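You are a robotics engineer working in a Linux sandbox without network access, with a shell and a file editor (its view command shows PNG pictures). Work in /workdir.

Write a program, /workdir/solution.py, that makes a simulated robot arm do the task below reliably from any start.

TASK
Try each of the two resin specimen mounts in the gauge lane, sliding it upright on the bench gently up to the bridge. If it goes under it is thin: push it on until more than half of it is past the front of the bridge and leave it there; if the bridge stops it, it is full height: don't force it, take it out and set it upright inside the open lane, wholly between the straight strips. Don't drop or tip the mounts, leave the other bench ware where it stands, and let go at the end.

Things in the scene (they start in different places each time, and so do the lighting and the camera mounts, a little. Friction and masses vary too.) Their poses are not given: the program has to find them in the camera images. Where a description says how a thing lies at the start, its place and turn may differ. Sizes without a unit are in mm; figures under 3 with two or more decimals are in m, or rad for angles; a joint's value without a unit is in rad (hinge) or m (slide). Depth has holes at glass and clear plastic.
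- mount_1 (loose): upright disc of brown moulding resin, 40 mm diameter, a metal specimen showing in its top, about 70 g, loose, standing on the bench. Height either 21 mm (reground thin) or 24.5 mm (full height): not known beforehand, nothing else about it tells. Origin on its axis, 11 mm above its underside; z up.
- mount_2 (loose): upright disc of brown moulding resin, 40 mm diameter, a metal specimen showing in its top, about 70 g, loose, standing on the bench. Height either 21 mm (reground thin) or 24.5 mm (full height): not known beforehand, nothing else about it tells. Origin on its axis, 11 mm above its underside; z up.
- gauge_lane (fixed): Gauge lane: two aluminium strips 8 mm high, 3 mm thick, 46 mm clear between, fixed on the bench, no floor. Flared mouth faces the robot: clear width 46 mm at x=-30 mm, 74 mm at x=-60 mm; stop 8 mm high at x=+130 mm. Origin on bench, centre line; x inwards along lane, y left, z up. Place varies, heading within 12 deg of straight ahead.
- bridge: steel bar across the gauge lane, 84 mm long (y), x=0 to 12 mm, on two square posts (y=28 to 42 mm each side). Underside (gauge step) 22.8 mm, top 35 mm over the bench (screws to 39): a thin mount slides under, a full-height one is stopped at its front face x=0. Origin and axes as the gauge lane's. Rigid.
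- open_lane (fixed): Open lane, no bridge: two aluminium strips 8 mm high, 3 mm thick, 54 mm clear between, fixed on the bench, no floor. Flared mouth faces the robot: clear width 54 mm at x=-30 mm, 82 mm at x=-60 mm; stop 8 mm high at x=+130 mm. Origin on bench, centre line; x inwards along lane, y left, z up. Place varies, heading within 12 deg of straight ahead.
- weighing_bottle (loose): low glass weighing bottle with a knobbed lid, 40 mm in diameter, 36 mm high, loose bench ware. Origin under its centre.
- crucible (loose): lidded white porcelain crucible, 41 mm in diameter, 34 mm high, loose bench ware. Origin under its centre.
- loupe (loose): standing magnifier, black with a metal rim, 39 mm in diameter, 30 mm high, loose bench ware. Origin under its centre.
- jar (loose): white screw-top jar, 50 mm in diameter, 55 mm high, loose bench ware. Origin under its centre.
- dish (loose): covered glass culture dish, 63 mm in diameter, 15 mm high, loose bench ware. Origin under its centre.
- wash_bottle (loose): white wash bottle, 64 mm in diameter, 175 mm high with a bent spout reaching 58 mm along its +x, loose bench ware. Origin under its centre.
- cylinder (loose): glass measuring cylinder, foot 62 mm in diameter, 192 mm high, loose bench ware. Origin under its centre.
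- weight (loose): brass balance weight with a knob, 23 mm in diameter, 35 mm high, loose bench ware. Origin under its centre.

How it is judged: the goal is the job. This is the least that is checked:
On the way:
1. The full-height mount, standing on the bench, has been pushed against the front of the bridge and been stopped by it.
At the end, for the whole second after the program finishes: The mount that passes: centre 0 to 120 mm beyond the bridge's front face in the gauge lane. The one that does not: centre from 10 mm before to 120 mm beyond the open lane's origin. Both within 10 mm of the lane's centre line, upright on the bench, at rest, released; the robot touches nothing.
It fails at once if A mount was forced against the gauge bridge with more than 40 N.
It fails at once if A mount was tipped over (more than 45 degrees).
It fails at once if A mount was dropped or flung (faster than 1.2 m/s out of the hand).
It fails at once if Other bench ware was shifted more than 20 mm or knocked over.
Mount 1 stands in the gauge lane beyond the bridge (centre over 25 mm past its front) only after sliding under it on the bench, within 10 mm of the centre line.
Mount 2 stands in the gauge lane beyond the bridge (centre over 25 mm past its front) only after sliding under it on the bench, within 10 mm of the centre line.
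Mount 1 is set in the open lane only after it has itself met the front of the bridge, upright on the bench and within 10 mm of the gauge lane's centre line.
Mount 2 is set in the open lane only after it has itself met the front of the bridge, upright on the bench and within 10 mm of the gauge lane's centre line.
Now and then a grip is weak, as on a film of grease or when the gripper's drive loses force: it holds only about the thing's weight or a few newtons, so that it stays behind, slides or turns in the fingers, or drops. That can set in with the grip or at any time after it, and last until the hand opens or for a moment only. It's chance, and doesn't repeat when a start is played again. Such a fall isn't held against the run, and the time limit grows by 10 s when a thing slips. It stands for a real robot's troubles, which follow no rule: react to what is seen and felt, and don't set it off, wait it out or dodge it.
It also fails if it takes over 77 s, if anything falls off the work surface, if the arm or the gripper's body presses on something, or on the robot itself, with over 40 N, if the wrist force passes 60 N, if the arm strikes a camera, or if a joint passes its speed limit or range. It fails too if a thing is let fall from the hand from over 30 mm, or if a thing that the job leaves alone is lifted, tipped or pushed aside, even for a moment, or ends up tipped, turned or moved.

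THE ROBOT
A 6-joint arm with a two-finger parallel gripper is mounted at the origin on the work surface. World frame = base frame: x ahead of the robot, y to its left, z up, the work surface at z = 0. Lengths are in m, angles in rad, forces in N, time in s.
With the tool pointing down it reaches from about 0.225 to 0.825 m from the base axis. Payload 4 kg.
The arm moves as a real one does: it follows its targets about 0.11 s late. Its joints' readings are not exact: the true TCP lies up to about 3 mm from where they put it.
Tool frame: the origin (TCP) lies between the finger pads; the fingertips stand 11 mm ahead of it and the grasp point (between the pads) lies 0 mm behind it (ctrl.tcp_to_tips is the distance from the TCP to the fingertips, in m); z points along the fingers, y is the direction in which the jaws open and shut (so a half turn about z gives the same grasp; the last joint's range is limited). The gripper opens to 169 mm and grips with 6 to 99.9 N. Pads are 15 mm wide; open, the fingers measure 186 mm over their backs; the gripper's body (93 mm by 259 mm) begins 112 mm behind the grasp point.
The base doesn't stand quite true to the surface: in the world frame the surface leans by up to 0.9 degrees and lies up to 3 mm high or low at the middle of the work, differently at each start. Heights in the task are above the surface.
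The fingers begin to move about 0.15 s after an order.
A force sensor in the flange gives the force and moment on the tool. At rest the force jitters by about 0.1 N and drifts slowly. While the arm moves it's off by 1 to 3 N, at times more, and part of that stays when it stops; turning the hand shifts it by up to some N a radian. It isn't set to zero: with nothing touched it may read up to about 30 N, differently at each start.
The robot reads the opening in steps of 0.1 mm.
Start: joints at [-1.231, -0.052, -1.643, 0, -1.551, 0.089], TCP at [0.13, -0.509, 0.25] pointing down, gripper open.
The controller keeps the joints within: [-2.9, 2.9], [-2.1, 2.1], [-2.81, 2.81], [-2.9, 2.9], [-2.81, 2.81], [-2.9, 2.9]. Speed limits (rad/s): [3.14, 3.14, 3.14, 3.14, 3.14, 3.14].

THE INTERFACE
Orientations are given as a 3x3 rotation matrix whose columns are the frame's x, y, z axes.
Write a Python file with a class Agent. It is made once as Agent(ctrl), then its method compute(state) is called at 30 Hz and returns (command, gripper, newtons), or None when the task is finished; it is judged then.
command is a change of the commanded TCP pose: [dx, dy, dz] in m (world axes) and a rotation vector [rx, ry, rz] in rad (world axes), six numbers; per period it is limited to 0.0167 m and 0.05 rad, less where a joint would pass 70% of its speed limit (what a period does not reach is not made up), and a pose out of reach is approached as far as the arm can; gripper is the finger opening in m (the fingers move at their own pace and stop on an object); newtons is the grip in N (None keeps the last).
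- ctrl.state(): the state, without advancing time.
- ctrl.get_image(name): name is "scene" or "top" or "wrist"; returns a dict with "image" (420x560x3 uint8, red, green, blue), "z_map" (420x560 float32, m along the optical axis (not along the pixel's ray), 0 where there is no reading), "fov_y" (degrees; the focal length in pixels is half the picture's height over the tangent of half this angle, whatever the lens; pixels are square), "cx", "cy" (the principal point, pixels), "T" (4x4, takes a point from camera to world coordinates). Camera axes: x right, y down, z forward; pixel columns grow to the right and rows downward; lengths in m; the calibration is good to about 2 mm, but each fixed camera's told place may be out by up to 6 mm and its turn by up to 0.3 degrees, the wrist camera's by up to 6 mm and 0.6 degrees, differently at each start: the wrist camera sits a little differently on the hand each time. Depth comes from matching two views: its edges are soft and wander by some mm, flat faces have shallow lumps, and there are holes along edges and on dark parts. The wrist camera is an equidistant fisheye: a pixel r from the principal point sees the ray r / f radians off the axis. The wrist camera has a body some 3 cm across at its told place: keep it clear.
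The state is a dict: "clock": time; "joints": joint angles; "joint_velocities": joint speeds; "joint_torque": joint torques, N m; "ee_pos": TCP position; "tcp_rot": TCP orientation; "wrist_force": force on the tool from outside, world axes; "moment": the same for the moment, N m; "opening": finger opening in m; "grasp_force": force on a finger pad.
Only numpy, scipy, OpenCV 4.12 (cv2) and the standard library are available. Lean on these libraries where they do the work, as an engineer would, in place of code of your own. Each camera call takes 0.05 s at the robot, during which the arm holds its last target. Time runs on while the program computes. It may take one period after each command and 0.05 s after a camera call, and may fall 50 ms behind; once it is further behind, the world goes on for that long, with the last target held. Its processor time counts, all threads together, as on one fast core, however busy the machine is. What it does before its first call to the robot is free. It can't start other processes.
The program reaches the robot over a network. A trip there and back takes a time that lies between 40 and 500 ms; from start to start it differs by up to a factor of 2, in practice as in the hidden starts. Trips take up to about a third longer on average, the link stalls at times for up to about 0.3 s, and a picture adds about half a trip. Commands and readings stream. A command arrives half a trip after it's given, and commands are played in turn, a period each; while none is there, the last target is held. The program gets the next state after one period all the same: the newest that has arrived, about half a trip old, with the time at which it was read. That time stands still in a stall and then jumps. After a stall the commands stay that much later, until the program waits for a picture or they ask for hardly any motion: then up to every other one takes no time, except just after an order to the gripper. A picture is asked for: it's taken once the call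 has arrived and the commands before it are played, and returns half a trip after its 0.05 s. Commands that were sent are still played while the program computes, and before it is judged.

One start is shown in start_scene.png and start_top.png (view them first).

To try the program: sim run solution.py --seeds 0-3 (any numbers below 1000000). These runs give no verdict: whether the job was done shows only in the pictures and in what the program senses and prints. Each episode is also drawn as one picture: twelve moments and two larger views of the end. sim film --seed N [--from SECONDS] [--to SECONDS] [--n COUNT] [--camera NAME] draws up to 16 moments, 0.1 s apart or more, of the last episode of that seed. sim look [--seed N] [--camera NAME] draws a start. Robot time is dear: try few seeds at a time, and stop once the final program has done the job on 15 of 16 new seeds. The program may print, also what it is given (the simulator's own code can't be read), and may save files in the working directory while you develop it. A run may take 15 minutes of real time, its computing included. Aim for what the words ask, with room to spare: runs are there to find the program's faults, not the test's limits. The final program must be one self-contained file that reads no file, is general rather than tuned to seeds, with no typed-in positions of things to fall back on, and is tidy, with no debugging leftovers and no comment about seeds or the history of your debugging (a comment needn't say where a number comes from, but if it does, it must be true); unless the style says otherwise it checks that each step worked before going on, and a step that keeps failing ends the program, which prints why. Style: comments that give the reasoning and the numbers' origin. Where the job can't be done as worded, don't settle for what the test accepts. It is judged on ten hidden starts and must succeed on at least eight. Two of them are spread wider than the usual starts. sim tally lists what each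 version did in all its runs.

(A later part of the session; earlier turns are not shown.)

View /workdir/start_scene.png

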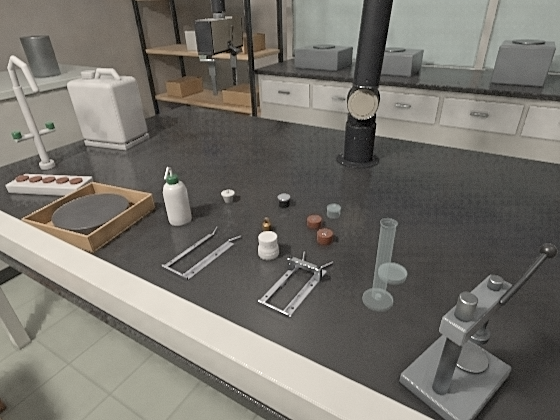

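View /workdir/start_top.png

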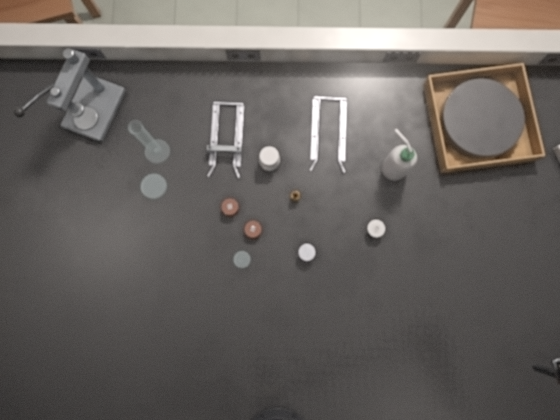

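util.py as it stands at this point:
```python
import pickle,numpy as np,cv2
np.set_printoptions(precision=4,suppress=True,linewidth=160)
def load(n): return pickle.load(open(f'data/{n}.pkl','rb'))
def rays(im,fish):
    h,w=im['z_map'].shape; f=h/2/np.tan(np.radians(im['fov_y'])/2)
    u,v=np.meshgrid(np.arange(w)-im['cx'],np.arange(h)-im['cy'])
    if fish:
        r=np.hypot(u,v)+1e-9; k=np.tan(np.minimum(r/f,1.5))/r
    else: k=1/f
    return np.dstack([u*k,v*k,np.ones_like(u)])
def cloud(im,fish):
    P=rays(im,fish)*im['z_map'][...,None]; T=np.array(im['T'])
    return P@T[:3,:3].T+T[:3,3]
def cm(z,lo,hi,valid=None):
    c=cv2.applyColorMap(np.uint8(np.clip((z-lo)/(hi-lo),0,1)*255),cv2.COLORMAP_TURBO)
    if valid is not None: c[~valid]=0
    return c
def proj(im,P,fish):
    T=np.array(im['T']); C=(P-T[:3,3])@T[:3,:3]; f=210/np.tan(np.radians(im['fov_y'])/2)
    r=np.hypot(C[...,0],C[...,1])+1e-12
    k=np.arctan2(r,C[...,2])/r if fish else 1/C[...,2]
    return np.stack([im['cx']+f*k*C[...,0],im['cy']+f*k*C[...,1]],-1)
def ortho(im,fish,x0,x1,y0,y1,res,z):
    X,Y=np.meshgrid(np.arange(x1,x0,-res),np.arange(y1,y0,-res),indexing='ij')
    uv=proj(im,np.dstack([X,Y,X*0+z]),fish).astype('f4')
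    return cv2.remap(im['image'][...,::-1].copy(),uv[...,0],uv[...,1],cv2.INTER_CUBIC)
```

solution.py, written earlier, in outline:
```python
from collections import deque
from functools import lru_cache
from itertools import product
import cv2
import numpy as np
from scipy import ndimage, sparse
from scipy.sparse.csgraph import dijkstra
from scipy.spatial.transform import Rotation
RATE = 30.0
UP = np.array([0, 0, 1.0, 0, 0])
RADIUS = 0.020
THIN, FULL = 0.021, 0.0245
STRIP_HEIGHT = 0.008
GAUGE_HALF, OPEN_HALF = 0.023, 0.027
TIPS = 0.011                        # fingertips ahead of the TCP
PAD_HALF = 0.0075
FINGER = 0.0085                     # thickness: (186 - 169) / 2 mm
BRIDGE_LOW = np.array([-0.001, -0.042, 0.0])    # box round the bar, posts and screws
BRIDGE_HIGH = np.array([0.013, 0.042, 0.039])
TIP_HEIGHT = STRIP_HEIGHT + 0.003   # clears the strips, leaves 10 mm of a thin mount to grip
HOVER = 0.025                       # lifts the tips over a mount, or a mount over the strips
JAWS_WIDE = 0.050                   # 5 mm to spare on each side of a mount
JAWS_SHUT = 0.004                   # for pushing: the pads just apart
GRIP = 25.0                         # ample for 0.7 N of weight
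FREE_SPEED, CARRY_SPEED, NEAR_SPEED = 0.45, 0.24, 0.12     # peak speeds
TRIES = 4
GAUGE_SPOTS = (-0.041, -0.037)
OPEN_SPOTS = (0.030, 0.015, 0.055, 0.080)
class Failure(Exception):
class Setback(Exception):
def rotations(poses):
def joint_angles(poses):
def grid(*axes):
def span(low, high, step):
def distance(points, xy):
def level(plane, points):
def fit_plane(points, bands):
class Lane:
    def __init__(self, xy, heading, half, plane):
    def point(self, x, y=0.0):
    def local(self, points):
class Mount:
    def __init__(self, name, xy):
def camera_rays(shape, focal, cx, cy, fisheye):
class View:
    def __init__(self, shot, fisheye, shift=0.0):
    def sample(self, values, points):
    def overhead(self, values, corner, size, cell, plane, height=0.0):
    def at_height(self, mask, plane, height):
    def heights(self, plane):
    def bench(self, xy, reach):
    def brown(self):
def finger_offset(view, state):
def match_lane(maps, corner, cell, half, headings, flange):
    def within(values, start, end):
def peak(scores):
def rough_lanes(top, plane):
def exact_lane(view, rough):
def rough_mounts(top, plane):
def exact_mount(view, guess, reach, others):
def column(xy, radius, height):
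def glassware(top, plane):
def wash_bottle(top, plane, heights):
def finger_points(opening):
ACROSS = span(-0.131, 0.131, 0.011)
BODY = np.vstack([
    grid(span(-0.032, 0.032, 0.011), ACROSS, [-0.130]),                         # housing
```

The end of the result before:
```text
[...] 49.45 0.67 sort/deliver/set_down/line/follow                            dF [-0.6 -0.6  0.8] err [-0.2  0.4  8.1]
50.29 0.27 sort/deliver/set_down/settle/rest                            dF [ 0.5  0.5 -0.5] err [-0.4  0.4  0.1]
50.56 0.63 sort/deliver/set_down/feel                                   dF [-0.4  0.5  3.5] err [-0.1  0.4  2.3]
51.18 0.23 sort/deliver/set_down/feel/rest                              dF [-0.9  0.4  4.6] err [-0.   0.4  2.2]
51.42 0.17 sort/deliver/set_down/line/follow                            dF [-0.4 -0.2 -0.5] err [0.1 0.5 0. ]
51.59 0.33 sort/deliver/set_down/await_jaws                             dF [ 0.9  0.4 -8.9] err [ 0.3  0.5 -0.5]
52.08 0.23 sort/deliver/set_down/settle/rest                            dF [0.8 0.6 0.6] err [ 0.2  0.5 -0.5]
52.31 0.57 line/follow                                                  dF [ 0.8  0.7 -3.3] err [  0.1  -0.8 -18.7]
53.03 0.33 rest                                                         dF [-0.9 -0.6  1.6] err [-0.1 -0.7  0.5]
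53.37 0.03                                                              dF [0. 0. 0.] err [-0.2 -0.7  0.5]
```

```bash
cd /workdir; sim run dev.py --seeds 5 > a.txt & sim run dev.py --seeds 19 > b.txt; wait; cat a.txt b.txt
```

```text
seed 5: ran (63.0 s, 1.15 s of it while the program computed)
  peaks (forces smoothed over 0.04 s; joint_speed as a share of its limit): {'wrist_N': 17.62, 'joint_speed': 0.42}
  printed:
      9.0 s  lanes measured; wrist camera corrected by [-3.  -1.5 -2.4] mm
     12.0 s     see fir d=[2.7 0.6] tool=[ 2.2 -0.4 21.4] lean=0.8 h=None lane=[-139.  -143.7] pose=[-9. -0.] op=0.0500 gf=0.0
     14.6 s     see fir d=[0.4 0.5] tool=[ 0.3 -0.6 -3.3] lean=0.9 h=24.5 lane=[-139.5 -143.8] pose=[-10.  -0.] op=0.0393 gf=25.0
     17.5 s     see fir d=[0.6 0.1] tool=[ 0.3 -0.5 -3. ] lean=0.6 h=24.5 lane=[-40.  -0.] pose=[-49.   0.] op=0.0393 gf=25.0
     19.7 s     see fir d=[ 1.4 -0.2] tool=[ 0.2 -0.4 -3.3] lean=1.2 h=24.5 lane=[-40.2  -0.3] pose=[-49.   0.] op=0.0393 gf=25.0
     20.6 s     see fir d=[-0.1 -0.2] tool=[ 1.1 -0.6 -3.7] lean=0.7 h=24.5 lane=[-40.3  -0.5] pose=[-49.   0.] op=0.0500 gf=0.0
     26.5 s     see fir d=[-1.4  0.4] tool=[  0.2 -34.5  -2.8] lean=1.2 h=24.5 lane=[-20.5   0.3] pose=[-94.   0.] op=0.0040 gf=0.0
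     26.5 s  first mount: pushed to x = -20.5, y = 0.3 mm with 10.8 N at the end
     30.3 s     see fir d=[-0.2 -0.9] tool=[-10.7   0.3  22.8] lean=1.0 h=24.5 lane=[-20.7  -0.5] pose=[-20.  34.] op=0.0500 gf=0.0
     33.0 s     see fir d=[ 3.5 -0.5] tool=[ 3.1 -0.7  1.5] lean=1.0 h=24.5 lane=[-25.1  -0.6] pose=[-20.  34.] op=0.0392 gf=25.0
     36.6 s     see fir d=[ 3.3 -0.2] tool=[ 2.9 -0.4  1.6] lean=0.9 h=24.5 lane=[ 30.4 291.1] pose=[-10.  34.] op=0.0392 gf=25.0
     39.1 s     see fir d=[5.4 0.8] tool=[ 2.7 -0.6  1.3] lean=1.1 h=24.5 lane=[ 31.9 290.9] pose=[-10.  34.] op=0.0392 gf=25.0
     40.0 s     see fir d=[-0.7 -0.7] tool=[ 4.9 -1.6  1.3] lean=1.1 h=24.5 lane=[ 31.3 290.2] pose=[-10.  34.] op=0.0500 gf=0.0
     40.0 s  first mount is full height and stands in the open lane at x = 31.4, y = 0.6 mm
     42.4 s     see sec d=[ 0.6 -1.5] tool=[ 1.7  1.3 26.7] lean=0.7 h=None lane=[-192.2  379.8] pose=[-50.   0.] op=0.0500 gf=0.0
     45.1 s     see sec d=[0.3 0.4] tool=[-0.1 -0.4  0.2] lean=0.3 h=21.1 lane=[-192.2  380.1] pose=[-49.  -0.] op=0.0392 gf=25.0
     49.5 s     see sec d=[-0.2  0.5] tool=[-0.6 -0.2  0.5] lean=0.7 h=21.1 lane=[-41.3   0.5] pose=[-49.   0.] op=0.0392 gf=25.0
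     51.9 s     see sec d=[ 1.6 -0.2] tool=[-0.  -0.6  0.4] lean=0.6 h=21.1 lane=[-39.1  -0.5] pose=[-49.   0.] op=0.0392 gf=25.0
     52.7 s     see sec d=[-0.3 -0.1] tool=[ 0.9 -1.1 -0.3] lean=0.9 h=21.1 lane=[-39.4  -0.7] pose=[-50.   0.] op=0.0500 gf=0.0
     60.3 s     see sec d=[-0.9  0.2] tool=[  0.3 -35.5   0.5] lean=1.6 h=21.1 lane=[12.6  0.2] pose=[-94.   0.] op=0.0040 gf=0.0
     60.3 s  second mount: pushed to x = 12.6, y = 0.2 mm with 0.7 N at the end
     60.3 s  second mount is thin and stays under the bridge
     60.3 s  done
    data/r_1799217967.820.pkl
seed 5 drawn, picture: /workdir/pics/film_27_5.png
1 run
seed 19: ran (72.32 s, 1.55 s of it while the program computed)
  peaks (forces smoothed over 0.04 s; joint_speed as a share of its limit): {'wrist_N': 14.36, 'joint_speed': 0.48}
  printed:
      9.5 s  lanes measured; wrist camera corrected by [2.2 3.  1.2] mm
     11.9 s     see fir d=[ 1.8 -1.4] tool=[ 2.3 -0.6 21.5] lean=0.2 h=None lane=[-239.   250.6] pose=[-55.  -0.] op=0.0500 gf=0.0
     14.4 s     see fir d=[0.3 0.4] tool=[-0.1 -0.5 -2.9] lean=0.1 h=24.5 lane=[-239.1  250.6] pose=[-55.   0.] op=0.0393 gf=25.0
     18.1 s     see fir d=[ 0.1 -0.1] tool=[ 0.1 -0.  -2.5] lean=0.2 h=24.5 lane=[-40.8   0.8] pose=[-55.  -0.] op=0.0393 gf=25.0
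     20.4 s     see fir d=[ 0.8 -0.5] tool=[-0.4 -0.3 -2.8] lean=0.3 h=24.5 lane=[-40.3  -0.4] pose=[-55.  -0.] op=0.0393 gf=25.0
     21.1 s     see fir d=[-0.  0.] tool=[ 0.6 -0.6 -3.3] lean=0.2 h=24.5 lane=[-40.3  -0.3] pose=[-55.  -0.] op=0.0500 gf=0.0
     26.9 s     see fir d=[-1.7 -0.1] tool=[  1.3 -34.4  -2.9] lean=0.5 h=24.5 lane=[-21.4  -0.4] pose=[-100.   -0.] op=0.0040 gf=0.0
     26.9 s  first mount: pushed to x = -21.4, y = -0.4 mm with 11.0 N at the end
     31.9 s     see fir d=[0.7 0.2] tool=[-10.3  -1.2  23.3] lean=0.7 h=24.5 lane=[-20.7  -0.1] pose=[-15.  34.] op=0.0500 gf=0.0
     34.5 s     see fir d=[ 3.  -0.3] tool=[ 2.7 -0.5  1.4] lean=1.2 h=24.5 lane=[-25.4   0.8] pose=[-15.  34.] op=0.0392 gf=25.0
     37.6 s     see fir d=[2.7 0.6] tool=[ 2.4 -0.6  1.4] lean=1.0 h=24.5 lane=[-15.4 279.8] pose=[ 0. 34.] op=0.0392 gf=25.0
     39.8 s     see fir d=[5.1 0.5] tool=[ 2.3 -0.3  1.3] lean=0.9 h=24.5 lane=[-13.1 280. ] pose=[ 0. 34.] op=0.0392 gf=25.0
     40.5 s     see fir d=[-1.4 -0.9] tool=[ 4.7 -0.4  1.2] lean=0.8 h=24.5 lane=[-14.3 278.9] pose=[ 0. 34.] op=0.0500 gf=0.0
     40.5 s  first mount is full height and stands in the open lane at x = 30.9, y = -1.2 mm
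     43.9 s     see sec d=[3.5 0.2] tool=[ 1.1 -1.3 27. ] lean=0.4 h=None lane=[-383.2  429.1] pose=[-55.   0.] op=0.0500 gf=0.0
     46.4 s     see sec d=[0.6 0. ] tool=[ 0.4 -0.5  0.6] lean=0.4 h=21.0 lane=[-383.4  429.2] pose=[-55.  -0.] op=0.0392 gf=25.0
     46.8 s  second mount: it slipped out of the fingers
     49.5 s     see sec d=[-1.3 -0.1] tool=[59.6 -0.9 69.8] lean=1.1 h=21.0 lane=[-385.4  428.6] pose=[37. -0.] op=0.0500 gf=0.0
     52.1 s     see sec d=[ 0.1 -1.3] tool=[ 1.5  1.1 24.8] lean=0.3 h=21.0 lane=[-385.1  427.3] pose=[-55.   0.] op=0.0500 gf=0.0
     54.6 s     see sec d=[0.1 0.5] tool=[-0.3 -0.4  1.3] lean=0.2 h=21.0 lane=[-385.1  427.7] pose=[-55.  -0.] op=0.0392 gf=25.0
     59.7 s     see sec d=[0.  0.1] tool=[-0.1 -0.1  7.7] lean=0.7 h=21.0 lane=[-40.9   0.6] pose=[-55.  -0.] op=0.0384 gf=25.0
     61.9 s     see sec d=[ 1.3 -0.7] tool=[-0.2 -0.   7.4] lean=0.3 h=21.0 lane=[-39.6  -0.6] pose=[-55.  -0.] op=0.0384 gf=25.0
     62.6 s     see sec d=[0.1 0. ] tool=[ 1.1 -1.1  6.8] lean=0.4 h=21.0 lane=[-39.5  -0.6] pose=[-55.  -0.] op=0.0500 gf=0.0
     69.8 s     see sec d=[-1.  -0.6] tool=[  1.4 -35.8   0.6] lean=0.4 h=21.0 lane=[12.9 -0.7] pose=[-100.   -0.] op=0.0040 gf=0.0
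     69.8 s  second mount: pushed to x = 12.9, y = -0.7 mm with 0.8 N at the end
     69.8 s  second mount is thin and stays under the bridge
     69.8 s  done
    data/r_1799217994.216.pkl
seed 19 drawn, picture: /workdir/pics/film_28_19.png
1 run
```

```bash
cd /workdir; sim film --seed 5 --from 27 --to 35 --n 8; sim film --seed 19 --from 45.8 --to 48 --n 8 --camera wrist; cat > dv.py <<'E'
from util import *
import sys,itertools
for f in sys.argv[1:]:
  L,shots=pickle.load(open(f,'rb'))
  C=np.array([l[1][:3] for l in L]);P=np.array([l[3]['ee_pos'] for l in L]);D=[]
  for i in range(len(L)):
    c=C[max(0,i-20):i+1];
    if len(c)<2: D.append(0);continue
    a,b=c[:-1],c[1:];t=np.clip(((P[i]-a)*(b-a)).sum(1)/(((b-a)**2).sum(1)+1e-12),0,1);D.append(np.linalg.norm(a+t[:,None]*(b-a)-P[i],axis=1).min())
  i=0
  for k,g in itertools.groupby(L,key=lambda l:l[0]):
    g=list(g);d=max(D[i:i+len(g)]);i+=len(g);F=np.array([l[3]['wrist_force'] for l in g]);df=np.abs(F-F[0]).max()
    if d>.003 or (df>6 and 'feel' not in k): print(round(g[0][3]['clock'],1),k,'dev %.1f dF %.1f'%(d*1e3,df))
  print()
E
python3 dv.py data/r_1799217967.820.pkl data/r_1799217994.216.pkl; python3 -c "
from util import *
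L,_=pickle.load(open('data/r_1799217994.216.pkl','rb'))
for l in L[::3]:
  s=l[3]
  if 45.4<s['clock']<47 or 54<s['clock']<60: print(round(s['clock'],1),l[0][-30:],s['opening'].__round__(4),round(s['grasp_force'],1),s['ee_pos'])
"
```

```text
picture: /workdir/pics/part_0_5.png
picture: /workdir/pics/part_1_19.png
9.0 sort/deliver/pick/travel/line/follow dev 2.4 dF 19.5
14.2 sort/deliver/pick/settle/rest dev 3.4 dF 2.8
15.2 sort/deliver/travel/follow dev 3.2 dF 4.6
19.7 sort/deliver/set_down/await_jaws dev 1.0 dF 12.7
20.6 sort/push/travel/line/follow dev 3.4 dF 2.0
25.8 sort/push/line/follow dev 3.2 dF 3.7
26.5 sort/deliver/pick/travel/line/follow dev 3.1 dF 2.9
27.2 sort/deliver/pick/travel/follow dev 3.1 dF 4.3
32.6 sort/deliver/pick/settle/rest dev 3.1 dF 1.9
33.0 sort/deliver/travel/follow dev 3.2 dF 9.8
39.1 sort/deliver/set_down/await_jaws dev 2.5 dF 9.6
40.6 sort/deliver/pick/travel/follow dev 2.8 dF 6.2
41.7 sort/deliver/pick/travel/line/follow dev 4.5 dF 2.4
45.1 sort/deliver/travel/follow dev 2.6 dF 6.4
51.9 sort/deliver/set_down/await_jaws dev 1.3 dF 14.1
52.7 sort/push/travel/line/follow dev 3.3 dF 2.1

7.6 survey/travel/settle/rest dev 3.5 dF 2.8
9.5 sort/deliver/pick/travel/line/follow dev 4.8 dF 17.3
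13.7 sort/deliver/pick/line/follow dev 3.0 dF 3.7
14.0 sort/deliver/pick/settle/rest dev 4.3 dF 3.2
14.8 sort/deliver/travel/follow dev 2.4 dF 6.1
17.4 sort/deliver/travel/settle/rest dev 3.1 dF 2.2
20.4 sort/deliver/set_down/await_jaws dev 1.2 dF 13.0
21.1 sort/push/travel/line/follow dev 3.3 dF 2.7
21.7 sort/push/travel/follow dev 3.2 dF 1.5
22.6 sort/push/travel/line/follow dev 3.2 dF 2.8
25.9 sort/push/wait dev 3.1 dF 0.3
26.2 sort/push/line/follow dev 3.4 dF 7.6
26.9 sort/deliver/pick/travel/line/follow dev 3.0 dF 2.5
34.2 sort/deliver/pick/settle/rest dev 3.3 dF 3.3
34.5 sort/deliver/travel/follow dev 4.0 dF 5.5
39.8 sort/deliver/set_down/await_jaws dev 2.4 dF 8.3
41.2 sort/deliver/pick/travel/follow dev 4.1 dF 2.4
43.3 sort/deliver/pick/travel/line/follow dev 3.2 dF 2.2
43.6 sort/deliver/pick/travel/settle/rest dev 3.3 dF 2.0
45.7 sort/deliver/pick/line/follow dev 3.4 dF 4.7
46.0 sort/deliver/pick/settle/rest dev 4.1 dF 3.0
49.5 sort/deliver/pick/travel/follow dev 3.3 dF 1.5
51.5 sort/deliver/pick/travel/settle/rest dev 3.3 dF 0.6
54.2 sort/deliver/pick/settle/rest dev 4.3 dF 2.9
55.1 sort/deliver/travel/follow dev 3.8 dF 3.3
59.1 sort/deliver/travel/settle/rest dev 3.1 dF 2.3
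61.9 sort/deliver/set_down/await_jaws dev 1.7 dF 14.6
63.2 sort/push/travel/follow dev 3.5 dF 2.9
64.1 sort/push/travel/line/follow dev 3.5 dF 1.9

45.5 sort/deliver/pick 0.0392 25.0 [0.3351 0.2546 0.0208]
45.6 sort/deliver/pick/wait 0.0392 25.0 [0.3351 0.2546 0.0208]
45.7 sort/deliver/pick/line/follow 0.0392 25.0 [0.3351 0.2546 0.0208]
45.8 sort/deliver/pick/line/follow 0.0392 25.0 [0.3351 0.2546 0.0208]
45.9 sort/deliver/pick/line/follow 0.0392 25.0 [0.3349 0.2546 0.0208]
46.0 sort/deliver/pick/line/follow 0.0392 25.0 [0.3323 0.2524 0.0253]
46.1 sort/deliver/pick/settle/rest 0.0392 25.0 [0.3328 0.253  0.0363]
46.2 sort/deliver/pick/settle/rest 0.0392 25.0 [0.335  0.2552 0.0438]
46.3 sort/deliver/pick/settle/rest 0.0392 25.0 [0.3348 0.2551 0.0454]
46.4 ort/deliver/travel/line/follow 0.0392 25.0 [0.3346 0.2549 0.0455]
46.6 ort/deliver/travel/line/follow 0.0393 18.7 [0.3346 0.2549 0.0458]
46.7 ort/deliver/travel/line/follow 0.0397 5.0 [0.3344 0.2548 0.047 ]
46.8 sort/deliver/settle/rest 0.0182 0.0 [0.3345 0.2547 0.0529]
46.9 sort/deliver/settle/rest 0.0022 0.0 [0.335  0.2553 0.0608]
54.0 sort/deliver/pick/line/follow 0.0392 25.0 [0.3335 0.2533 0.0213]
54.1 sort/deliver/pick/line/follow 0.0392 25.0 [0.3332 0.2532 0.0214]
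54.2 sort/deliver/pick/settle/rest 0.0392 25.0 [0.3302 0.2505 0.0279]
54.4 sort/deliver/pick/settle/rest 0.0392 25.0 [0.3318 0.2518 0.0387]
54.5 sort/deliver/pick/settle/rest 0.0392 25.0 [0.3338 0.2536 0.0443]
54.5 sort/deliver/pick/settle/rest 0.0392 25.0 [0.3333 0.2533 0.0452]
54.8 ort/deliver/travel/line/follow 0.0392 25.0 [0.3332 0.2532 0.0456]
54.9 ort/deliver/travel/line/follow 0.0392 25.0 [0.3332 0.2532 0.0457]
55.0 ort/deliver/travel/line/follow 0.0392 25.0 [0.333  0.253  0.0477]
55.1 sort/deliver/travel/follow 0.0392 25.0 [0.3329 0.2529 0.05  ]
55.2 sort/deliver/travel/follow 0.0392 25.0 [0.3336 0.2536 0.0612]
55.3 sort/deliver/travel/follow 0.0392 25.0 [0.3337 0.2536 0.0637]
55.4 sort/deliver/travel/follow 0.0392 25.0 [0.3335 0.2531 0.0639]
55.5 sort/deliver/travel/follow 0.0392 25.0 [0.3344 0.2519 0.0638]
55.6 sort/deliver/travel/follow 0.0392 25.0 [0.3366 0.2489 0.0638]
55.7 sort/deliver/travel/follow 0.0392 25.0 [0.3413 0.243  0.0642]
55.8 sort/deliver/travel/follow 0.0392 25.0 [0.3467 0.2364 0.0644]
55.9 sort/deliver/travel/follow 0.0392 25.0 [0.3531 0.2284 0.0643]
56.0 sort/deliver/travel/follow 0.0392 25.0 [0.3556 0.2255 0.0642]
56.1 sort/deliver/travel/follow 0.0392 25.0 [0.3702 0.2095 0.0639]
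56.2 sort/deliver/travel/follow 0.0392 25.0 [0.3807 0.1985 0.0638]
56.3 sort/deliver/travel/follow 0.0392 25.0 [0.3913 0.1858 0.0637]
56.4 sort/deliver/travel/follow 0.0392 25.0 [0.4002 0.1703 0.0637]
56.5 sort/deliver/travel/follow 0.0392 25.0 [0.4068 0.1527 0.0645]
56.6 sort/deliver/travel/follow 0.0392 25.0 [0.41   0.1329 0.0648]
56.7 sort/deliver/travel/follow 0.0392 25.0 [0.4119 0.1151 0.0648]
56.8 sort/deliver/travel/follow 0.0392 25.0 [0.4191 0.0908 0.0636]
56.9 sort/deliver/travel/follow 0.0392 25.0 [0.4315 0.0723 0.0633]
57.0 sort/deliver/travel/follow 0.0392 25.0 [0.4456 0.0562 0.0633]
57.1 sort/deliver/travel/follow 0.0392 25.0 [0.4632 0.037  0.0633]
57.2 sort/deliver/travel/follow 0.0392 25.0 [0.4773 0.0176 0.0632]
57.3 sort/deliver/travel/follow 0.0392 25.0 [ 0.4892 -0.0029  0.0631]
57.4 sort/deliver/travel/follow 0.0392 25.0 [ 0.5009 -0.0208  0.063 ]
57.5 sort/deliver/travel/follow 0.0392 25.0 [ 0.5179 -0.0374  0.063 ]
57.6 sort/deliver/travel/follow 0.0392 25.0 [ 0.5372 -0.0533  0.0629]
57.7 sort/deliver/travel/follow 0.0392 25.0 [ 0.5478 -0.0708  0.0628]
57.8 sort/deliver/travel/follow 0.0392 25.0 [ 0.5531 -0.0931  0.0626]
57.9 sort/deliver/travel/follow 0.0392 25.0 [ 0.5552 -0.1134  0.0625]
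58.0 sort/deliver/travel/follow 0.0392 25.0 [ 0.5577 -0.1326  0.0625]
58.1 sort/deliver/travel/follow 0.0392 25.0 [ 0.5599 -0.1506  0.0624]
58.2 sort/deliver/travel/follow 0.0392 25.0 [ 0.5614 -0.1673  0.0623]
58.3 sort/deliver/travel/follow 0.0392 25.0 [ 0.5633 -0.1826  0.0623]
58.4 sort/deliver/travel/follow 0.0392 25.0 [ 0.5691 -0.1949  0.0622]
58.5 sort/deliver/travel/follow 0.0392 25.0 [ 0.5763 -0.2042  0.0621]
58.6 sort/deliver/travel/follow 0.0392 25.0 [ 0.5838 -0.2118  0.062 ]
58.7 sort/deliver/travel/follow 0.0393 18.7 [ 0.5889 -0.2171  0.062 ]
58.8 ort/deliver/travel/line/follow 0.0396 4.6 [ 0.5934 -0.2218  0.0619]
58.9 ort/deliver/travel/line/follow 0.0384 25.0 [ 0.5962 -0.2248  0.0619]
59.0 ort/deliver/travel/line/follow 0.0384 25.0 [ 0.5977 -0.2265  0.0619]
59.1 ort/deliver/travel/settle/rest 0.0384 25.0 [ 0.5978 -0.2267  0.061 ]
59.2 ort/deliver/travel/settle/rest 0.0384 25.0 [ 0.5989 -0.2264  0.0571]
59.3 ort/deliver/travel/settle/rest 0.0384 25.0 [ 0.6002 -0.2259  0.0492]
59.4 ort/deliver/travel/settle/rest 0.0384 25.0 [ 0.5984 -0.2264  0.0452]
59.5 ort/deliver/travel/settle/rest 0.0384 25.0 [ 0.5977 -0.2263  0.0447]
59.6 ort/deliver/travel/settle/rest 0.0384 25.0 [ 0.598  -0.2266  0.0445]
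59.9 t/deliver/set_down/line/follow 0.0384 25.0 [ 0.5979 -0.2271  0.0442]
```

View /workdir/pics/part_0_5.png

View /workdir/pics/film_27_5.png

View /workdir/pics/film_28_19.png

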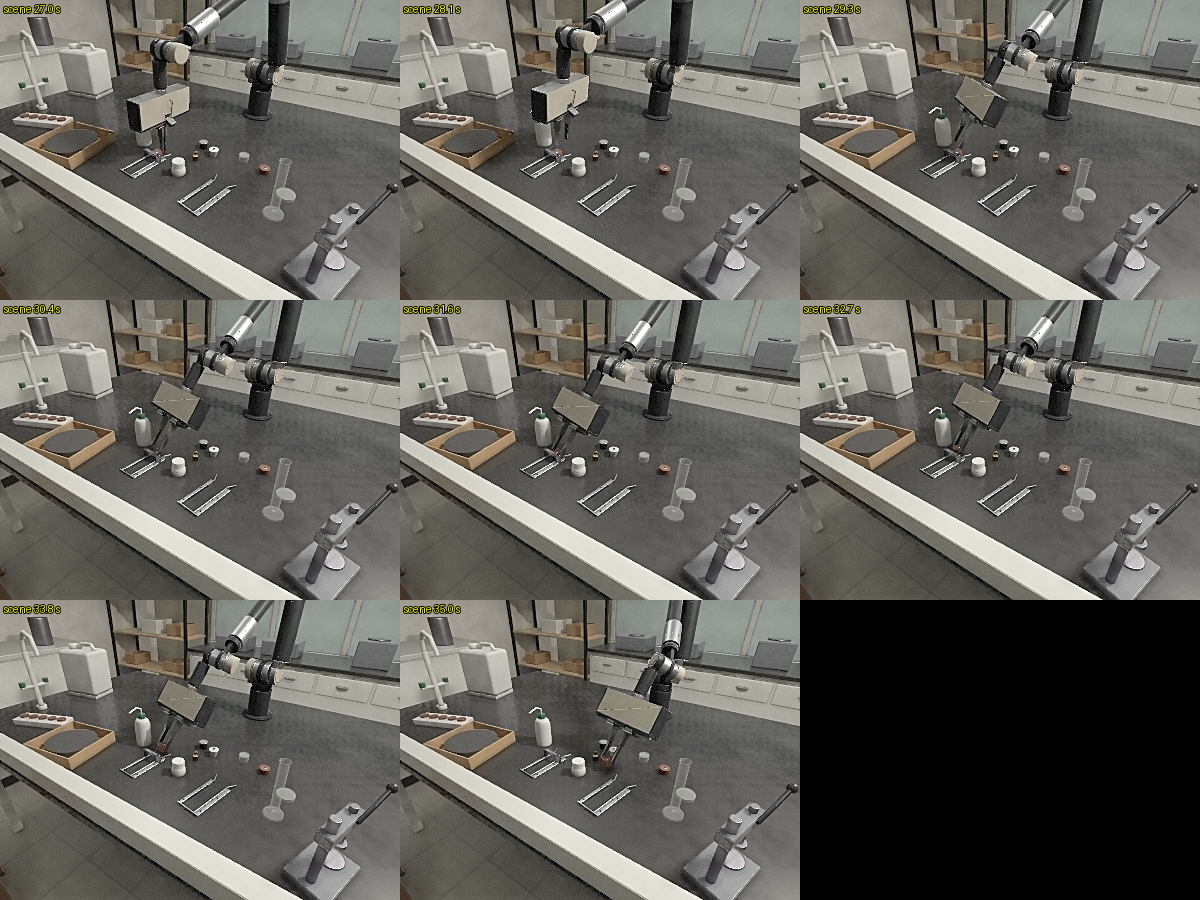

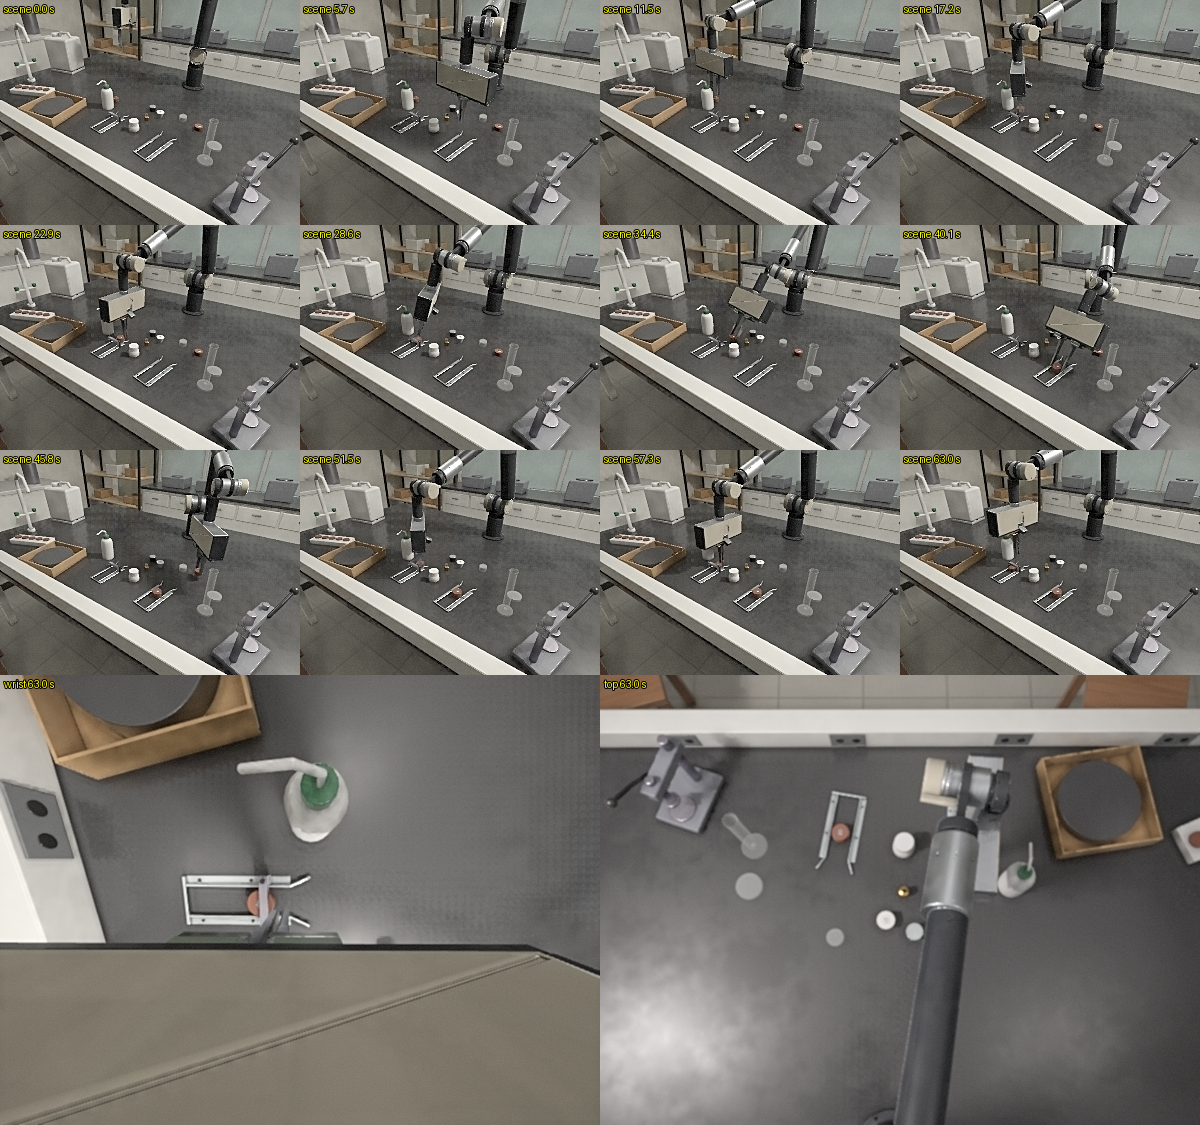

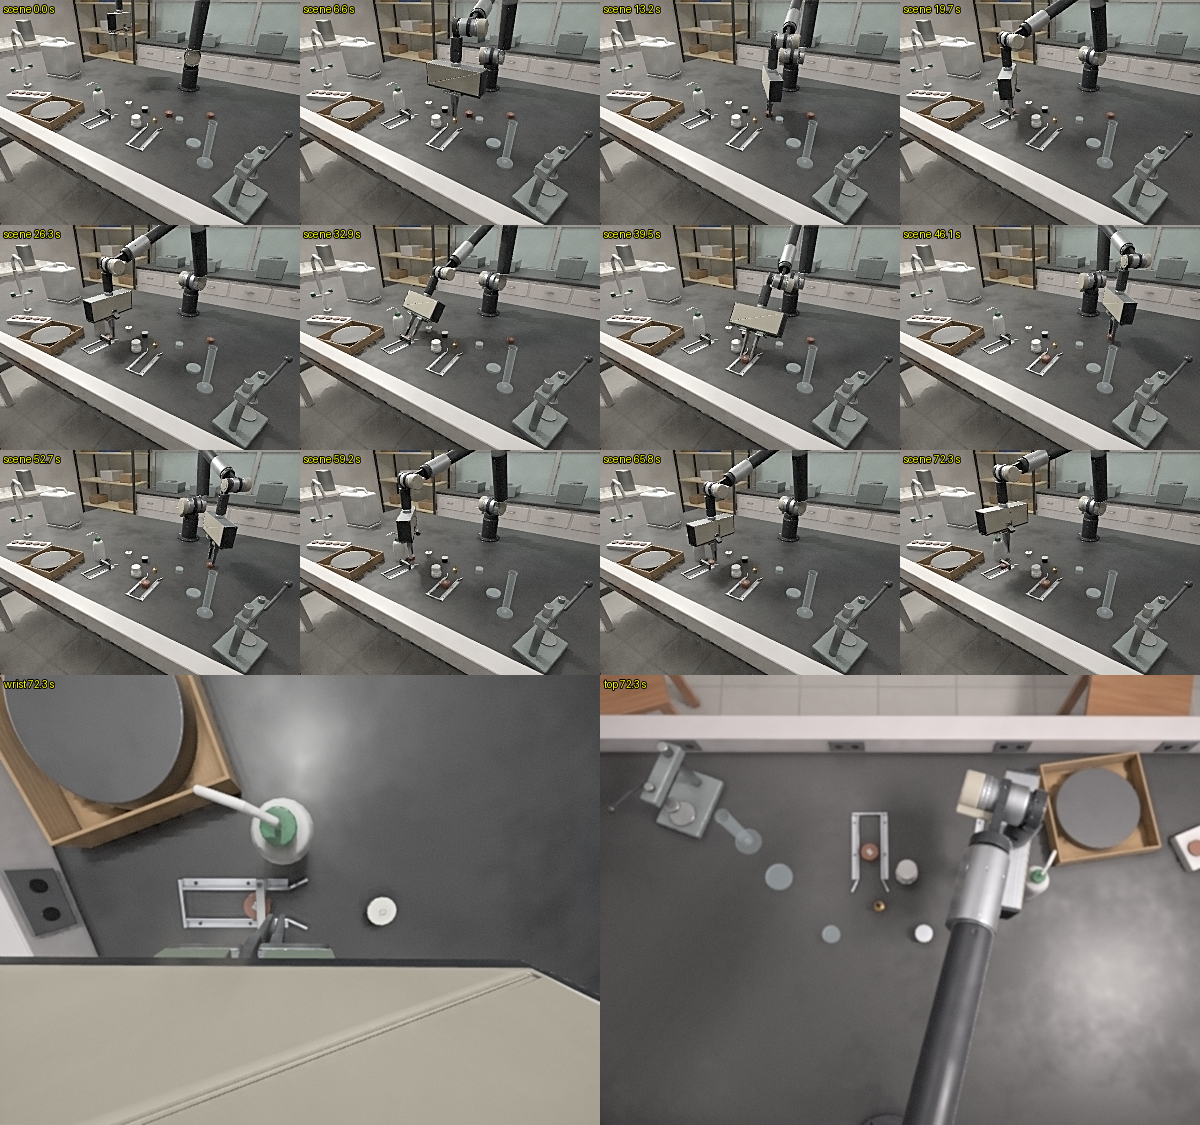

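```bash
cd /workdir; cat > t4.py <<'E'
from util import *
import solution as S
L,shots=pickle.load(open('data/r_1799217967.820.pkl','rb'))
for l in L[::4]:
  s=l[3]
  if 32.5<s['clock']<36.5: print(round(s['clock'],1),s['ee_pos'],s['wrist_force'].round(1),s['moment'].round(2))
for seed,f in((5,'1799217967.820'),(19,'1799217994.216'),(3,'1799217847.493')):
  L,shots=pickle.load(open(f'data/r_{f}.pkl','rb'));d=load(f's{seed}');top=S.View(d['top'],False);p=S.Planner(top,d['state']['ee_pos'][:2])
  V=[S.View(s[1],True,s[2]) for s in shots];pl0=p.plane.copy()
  p.adopt(S.exact_lane(V[1],p.gauge),S.exact_lane(V[2],p.open));sh=p.corner-p.CORNER
  wb=S.wash_bottle(top,pl0,top.heights(pl0));print(seed,'shift',sh,'bottle',wb[0].mean(0)[:2]+sh,'tip',wb[-1].mean(0)[:2]+sh)
  for k,v in enumerate(V[1:]):
    r,g,b=cv2.split(v.rgb.astype('f4'));H=v.heights(p.plane);cap=(g>1.15*r+5)&(g>b)&(H>.133)&(H<.146)
    if cap.sum()>150:
      (c,rad)=cv2.minEnclosingCircle(v.points[cap][:,:2]*1000);m=(H>.15)&(H<.18)&(S.distance(v.points,np.array(c)/1e3)<.07)&(v.rgb[...,2]>140);q=v.points[m]
      print('  ',k,np.round(c,1),round(rad,1),q[np.argsort(S.distance(q,np.array(c)/1e3))[-5]] if len(q)>9 else '')
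  # colour margin on top faces
  mg=[]
  for v in V[3:]:
    b=v.brown()&v.valid&(np.linalg.norm(v.points-v.origin,axis=2)<.26);c=v.rgb[b].astype(float);mg.append(np.median((c[:,0]-c[:,1])/c[:,0]) if len(c) else 0)
  print(np.round(mg,2))
for i in range(24):
  d=load(f's{i}');top=S.View(d['top'],False);sc=S.View(d['scene'],False);a=S.rough_mounts(top,top.bench((.52,0),.33))
  try: b=S.rough_mounts(sc,sc.bench((.52,0),.33));print(i,[round(1e3*min(np.linalg.norm(x-y) for y in a)) for x in b],end='; ')
  except S.Failure as e: print(i,e,end='; ')
E
python3 t4.py
```

```text
32.6 [ 0.6223 -0.1674  0.0245] [ -1.5 -11.9  -6.6] [-0.5   1.34 -0.28]
32.7 [ 0.6234 -0.1679  0.0381] [ -1.  -12.   -5.2] [-0.56  1.15 -0.25]
32.9 [ 0.6246 -0.1681  0.0438] [ -1.  -11.8  -5.4] [-0.54  1.16 -0.27]
33.0 [ 0.6242 -0.168   0.0437] [ -1.  -12.   -5.4] [-0.53  1.22 -0.27]
33.3 [ 0.6249 -0.1675  0.0443] [ -0.8 -12.   -5.4] [-0.54  1.19 -0.28]
33.4 [ 0.625  -0.1673  0.045 ] [ -1.4 -12.5  -5.8] [-0.53  1.25 -0.28]
33.6 [ 0.6225 -0.1658  0.0466] [ -0.4 -12.5  -5. ] [-0.56  1.13 -0.27]
33.7 [ 0.6134 -0.1622  0.0455] [  0.1 -12.8  -5. ] [-0.57  1.15 -0.29]
33.8 [ 0.6012 -0.1558  0.0448] [ -1.1 -12.8  -5. ] [-0.54  1.16 -0.28]
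33.9 [ 0.5911 -0.1485  0.0448] [ -1.1 -13.   -4.7] [-0.56  1.19 -0.29]
34.1 [ 0.5802 -0.1257  0.0449] [-1.2 -2.2 -5.1] [0.3  1.16 0.31]
34.2 [ 0.5801 -0.1169  0.0453] [ -2.3 -12.2  -4.5] [-0.58  1.38 -0.31]
34.4 [ 0.5889 -0.0962  0.0436] [ -3.  -12.8  -5.3] [-0.61  1.3  -0.28]
34.5 [ 0.6018 -0.0736  0.0442] [ -0.6 -12.6  -4.2] [-0.65  1.15 -0.27]
34.6 [ 0.6087 -0.045   0.0445] [ -0.2 -13.1  -5.2] [-0.64  1.16 -0.25]
34.8 [ 0.6086 -0.0119  0.0462] [  1.5 -12.7  -4.1] [-0.63  1.03 -0.22]
34.9 [0.5984 0.0171 0.0465] [ -0.7 -13.   -5. ] [-0.67  1.2  -0.27]
35.0 [0.5875 0.0466 0.0466] [ -2.6 -12.1  -5.2] [-0.68  1.32 -0.26]
35.2 [0.5842 0.0761 0.0455] [ -2.3 -12.3  -5.9] [-0.69  1.37 -0.27]
35.3 [0.5933 0.1026 0.0458] [ -2.  -11.7  -4.8] [-0.6   1.35 -0.18]
35.4 [0.6133 0.1176 0.0462] [ -1.9 -11.1  -5. ] [-0.6   1.32 -0.16]
35.6 [0.6368 0.124  0.0469] [ -2.7 -12.4  -4.5] [-0.65  1.23 -0.18]
35.7 [0.6587 0.125  0.047 ] [ -1.8 -11.9  -4.7] [-0.66  1.21 -0.17]
35.9 [0.6758 0.1224 0.0474] [ -0.4 -12.8  -5.1] [-0.72  1.22 -0.2 ]
36.0 [0.6894 0.1198 0.0479] [ -1.4 -12.9  -5. ] [-0.72  1.22 -0.19]
36.1 [0.6982 0.1178 0.048 ] [ -0.7 -12.3  -5.3] [-0.73  1.2  -0.2 ]
36.2 [0.7021 0.1167 0.0481] [ -1.  -12.7  -4.9] [-0.73  1.22 -0.21]
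36.4 [0.7025 0.117  0.048 ] [ -1.5 -13.   -4.9] [-0.74  1.25 -0.21]
5 shift [-0.0021 -0.0001] bottle [ 0.5748 -0.2851] tip [ 0.628  -0.2993]
   0 [ 590.9 -286.8] 15.8 [ 0.639  -0.2943  0.1532]
   2 [ 582.7 -286.8] 16.7 [ 0.5373 -0.2382  0.1467]
   3 [ 582.  -286.7] 16.8 [ 0.5368 -0.2369  0.1517]
   4 [ 581.4 -288.1] 17.1 [ 0.6398 -0.2998  0.1438]
   5 [ 581.3 -290.2] 18.3 [ 0.6333 -0.2936  0.1554]
   6 [ 581.5 -290.5] 18.5 [ 0.6324 -0.2926  0.1563]
   7 [ 584.1 -282.6] 13.8 
   8 [ 582.8 -291. ] 18.8 [ 0.6427 -0.3029  0.1477]
   9 [ 582.  -291.1] 19.3 [ 0.6426 -0.3102  0.144 ]
   15 [ 581.2 -289.7] 17.7 [ 0.6399 -0.3007  0.1417]
   16 [ 580.8 -290.4] 18.8 [ 0.6347 -0.2931  0.1559]
   17 [ 581.3 -290.2] 18.3 [ 0.633  -0.2943  0.1535]
   18 [ 582.5 -281.8] 13.1 
[0.28 0.28 0.25 0.25 0.24 0.27 0.27 0.27 0.28 0.28  nan 0.24 0.24 0.28 0.28 0.27 0.29]
19 shift [-0.007  -0.0069] bottle [ 0.5874 -0.3215] tip [ 0.6319 -0.3538]
   0 [ 589.4 -324.2] 16.2 [ 0.6387 -0.3537  0.1556]
   4 [ 589.3 -324.9] 15.7 [ 0.5926 -0.262   0.1609]
   5 [ 589.4 -324.3] 15.7 [ 0.5198 -0.3177  0.1653]
   6 [ 589.1 -324.5] 15.9 [ 0.6074 -0.257   0.1721]
   7 [ 590.6 -325.1] 16.5 [ 0.5966 -0.2554  0.1727]
   8 [ 589.  -325.1] 16.1 [ 0.548  -0.2687  0.1763]
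   9 [ 589.4 -324.9] 16.1 [ 0.5441 -0.2719  0.1747]
   18 [ 589.9 -325. ] 15.6 [ 0.5928 -0.2618  0.1604]
   19 [ 589.3 -324.7] 15.8 [ 0.608  -0.2574  0.1738]
   20 [ 589.5 -325.1] 15.7 [ 0.6068 -0.2573  0.1641]
   21 [ 590.4 -325.1] 15.8 [ 0.5919 -0.2551  0.1593]
[0.29 0.29 0.29 0.29  nan 0.23 0.27 0.26 0.23 0.23 0.23 0.27 0.27 0.   0.27 0.27 0.27 0.27 0.28 0.2 ]
3 shift [-0.0042  0.0033] bottle [ 0.6022 -0.3004] tip [ 0.6512 -0.2754]
   0 [ 609.9 -303.5] 16.4 [ 0.6563 -0.2706  0.1564]
[0.27 0.28 0.28 0.28  nan  nan 0.28 0.28  nan  nan  nan  nan  nan  nan 0.28  nan 0.28]
0 0 of the two mounts seen; 1 0 of the two mounts seen; 2 0 of the two mounts seen; 3 0 of the two mounts seen; 4 0 of the two mounts seen; 5 0 of the two mounts seen; 6 1 of the two mounts seen; 7 0 of the two mounts seen; 8 0 of the two mounts seen; 9 0 of the two mounts seen; 10 1 of the two mounts seen; 11 1 of the two mounts seen; 12 1 of the two mounts seen; 13 0 of the two mounts seen; 14 0 of the two mounts seen; 15 0 of the two mounts seen; 16 0 of the two mounts seen; 17 0 of the two mounts seen; 18 1 of the two mounts seen; 19 0 of the two mounts seen; 20 0 of the two mounts seen; 21 0 of the two mounts seen; 22 0 of the two mounts seen; 23 0 of the two mounts seen; 
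/workdir/t4.py:20: RuntimeWarning: invalid value encountered in divide
  b=v.brown()&v.valid&(np.linalg.norm(v.points-v.origin,axis=2)<.26);c=v.rgb[b].astype(float);mg.append(np.median((c[:,0]-c[:,1])/c[:,0]) if len(c) else 0)
```

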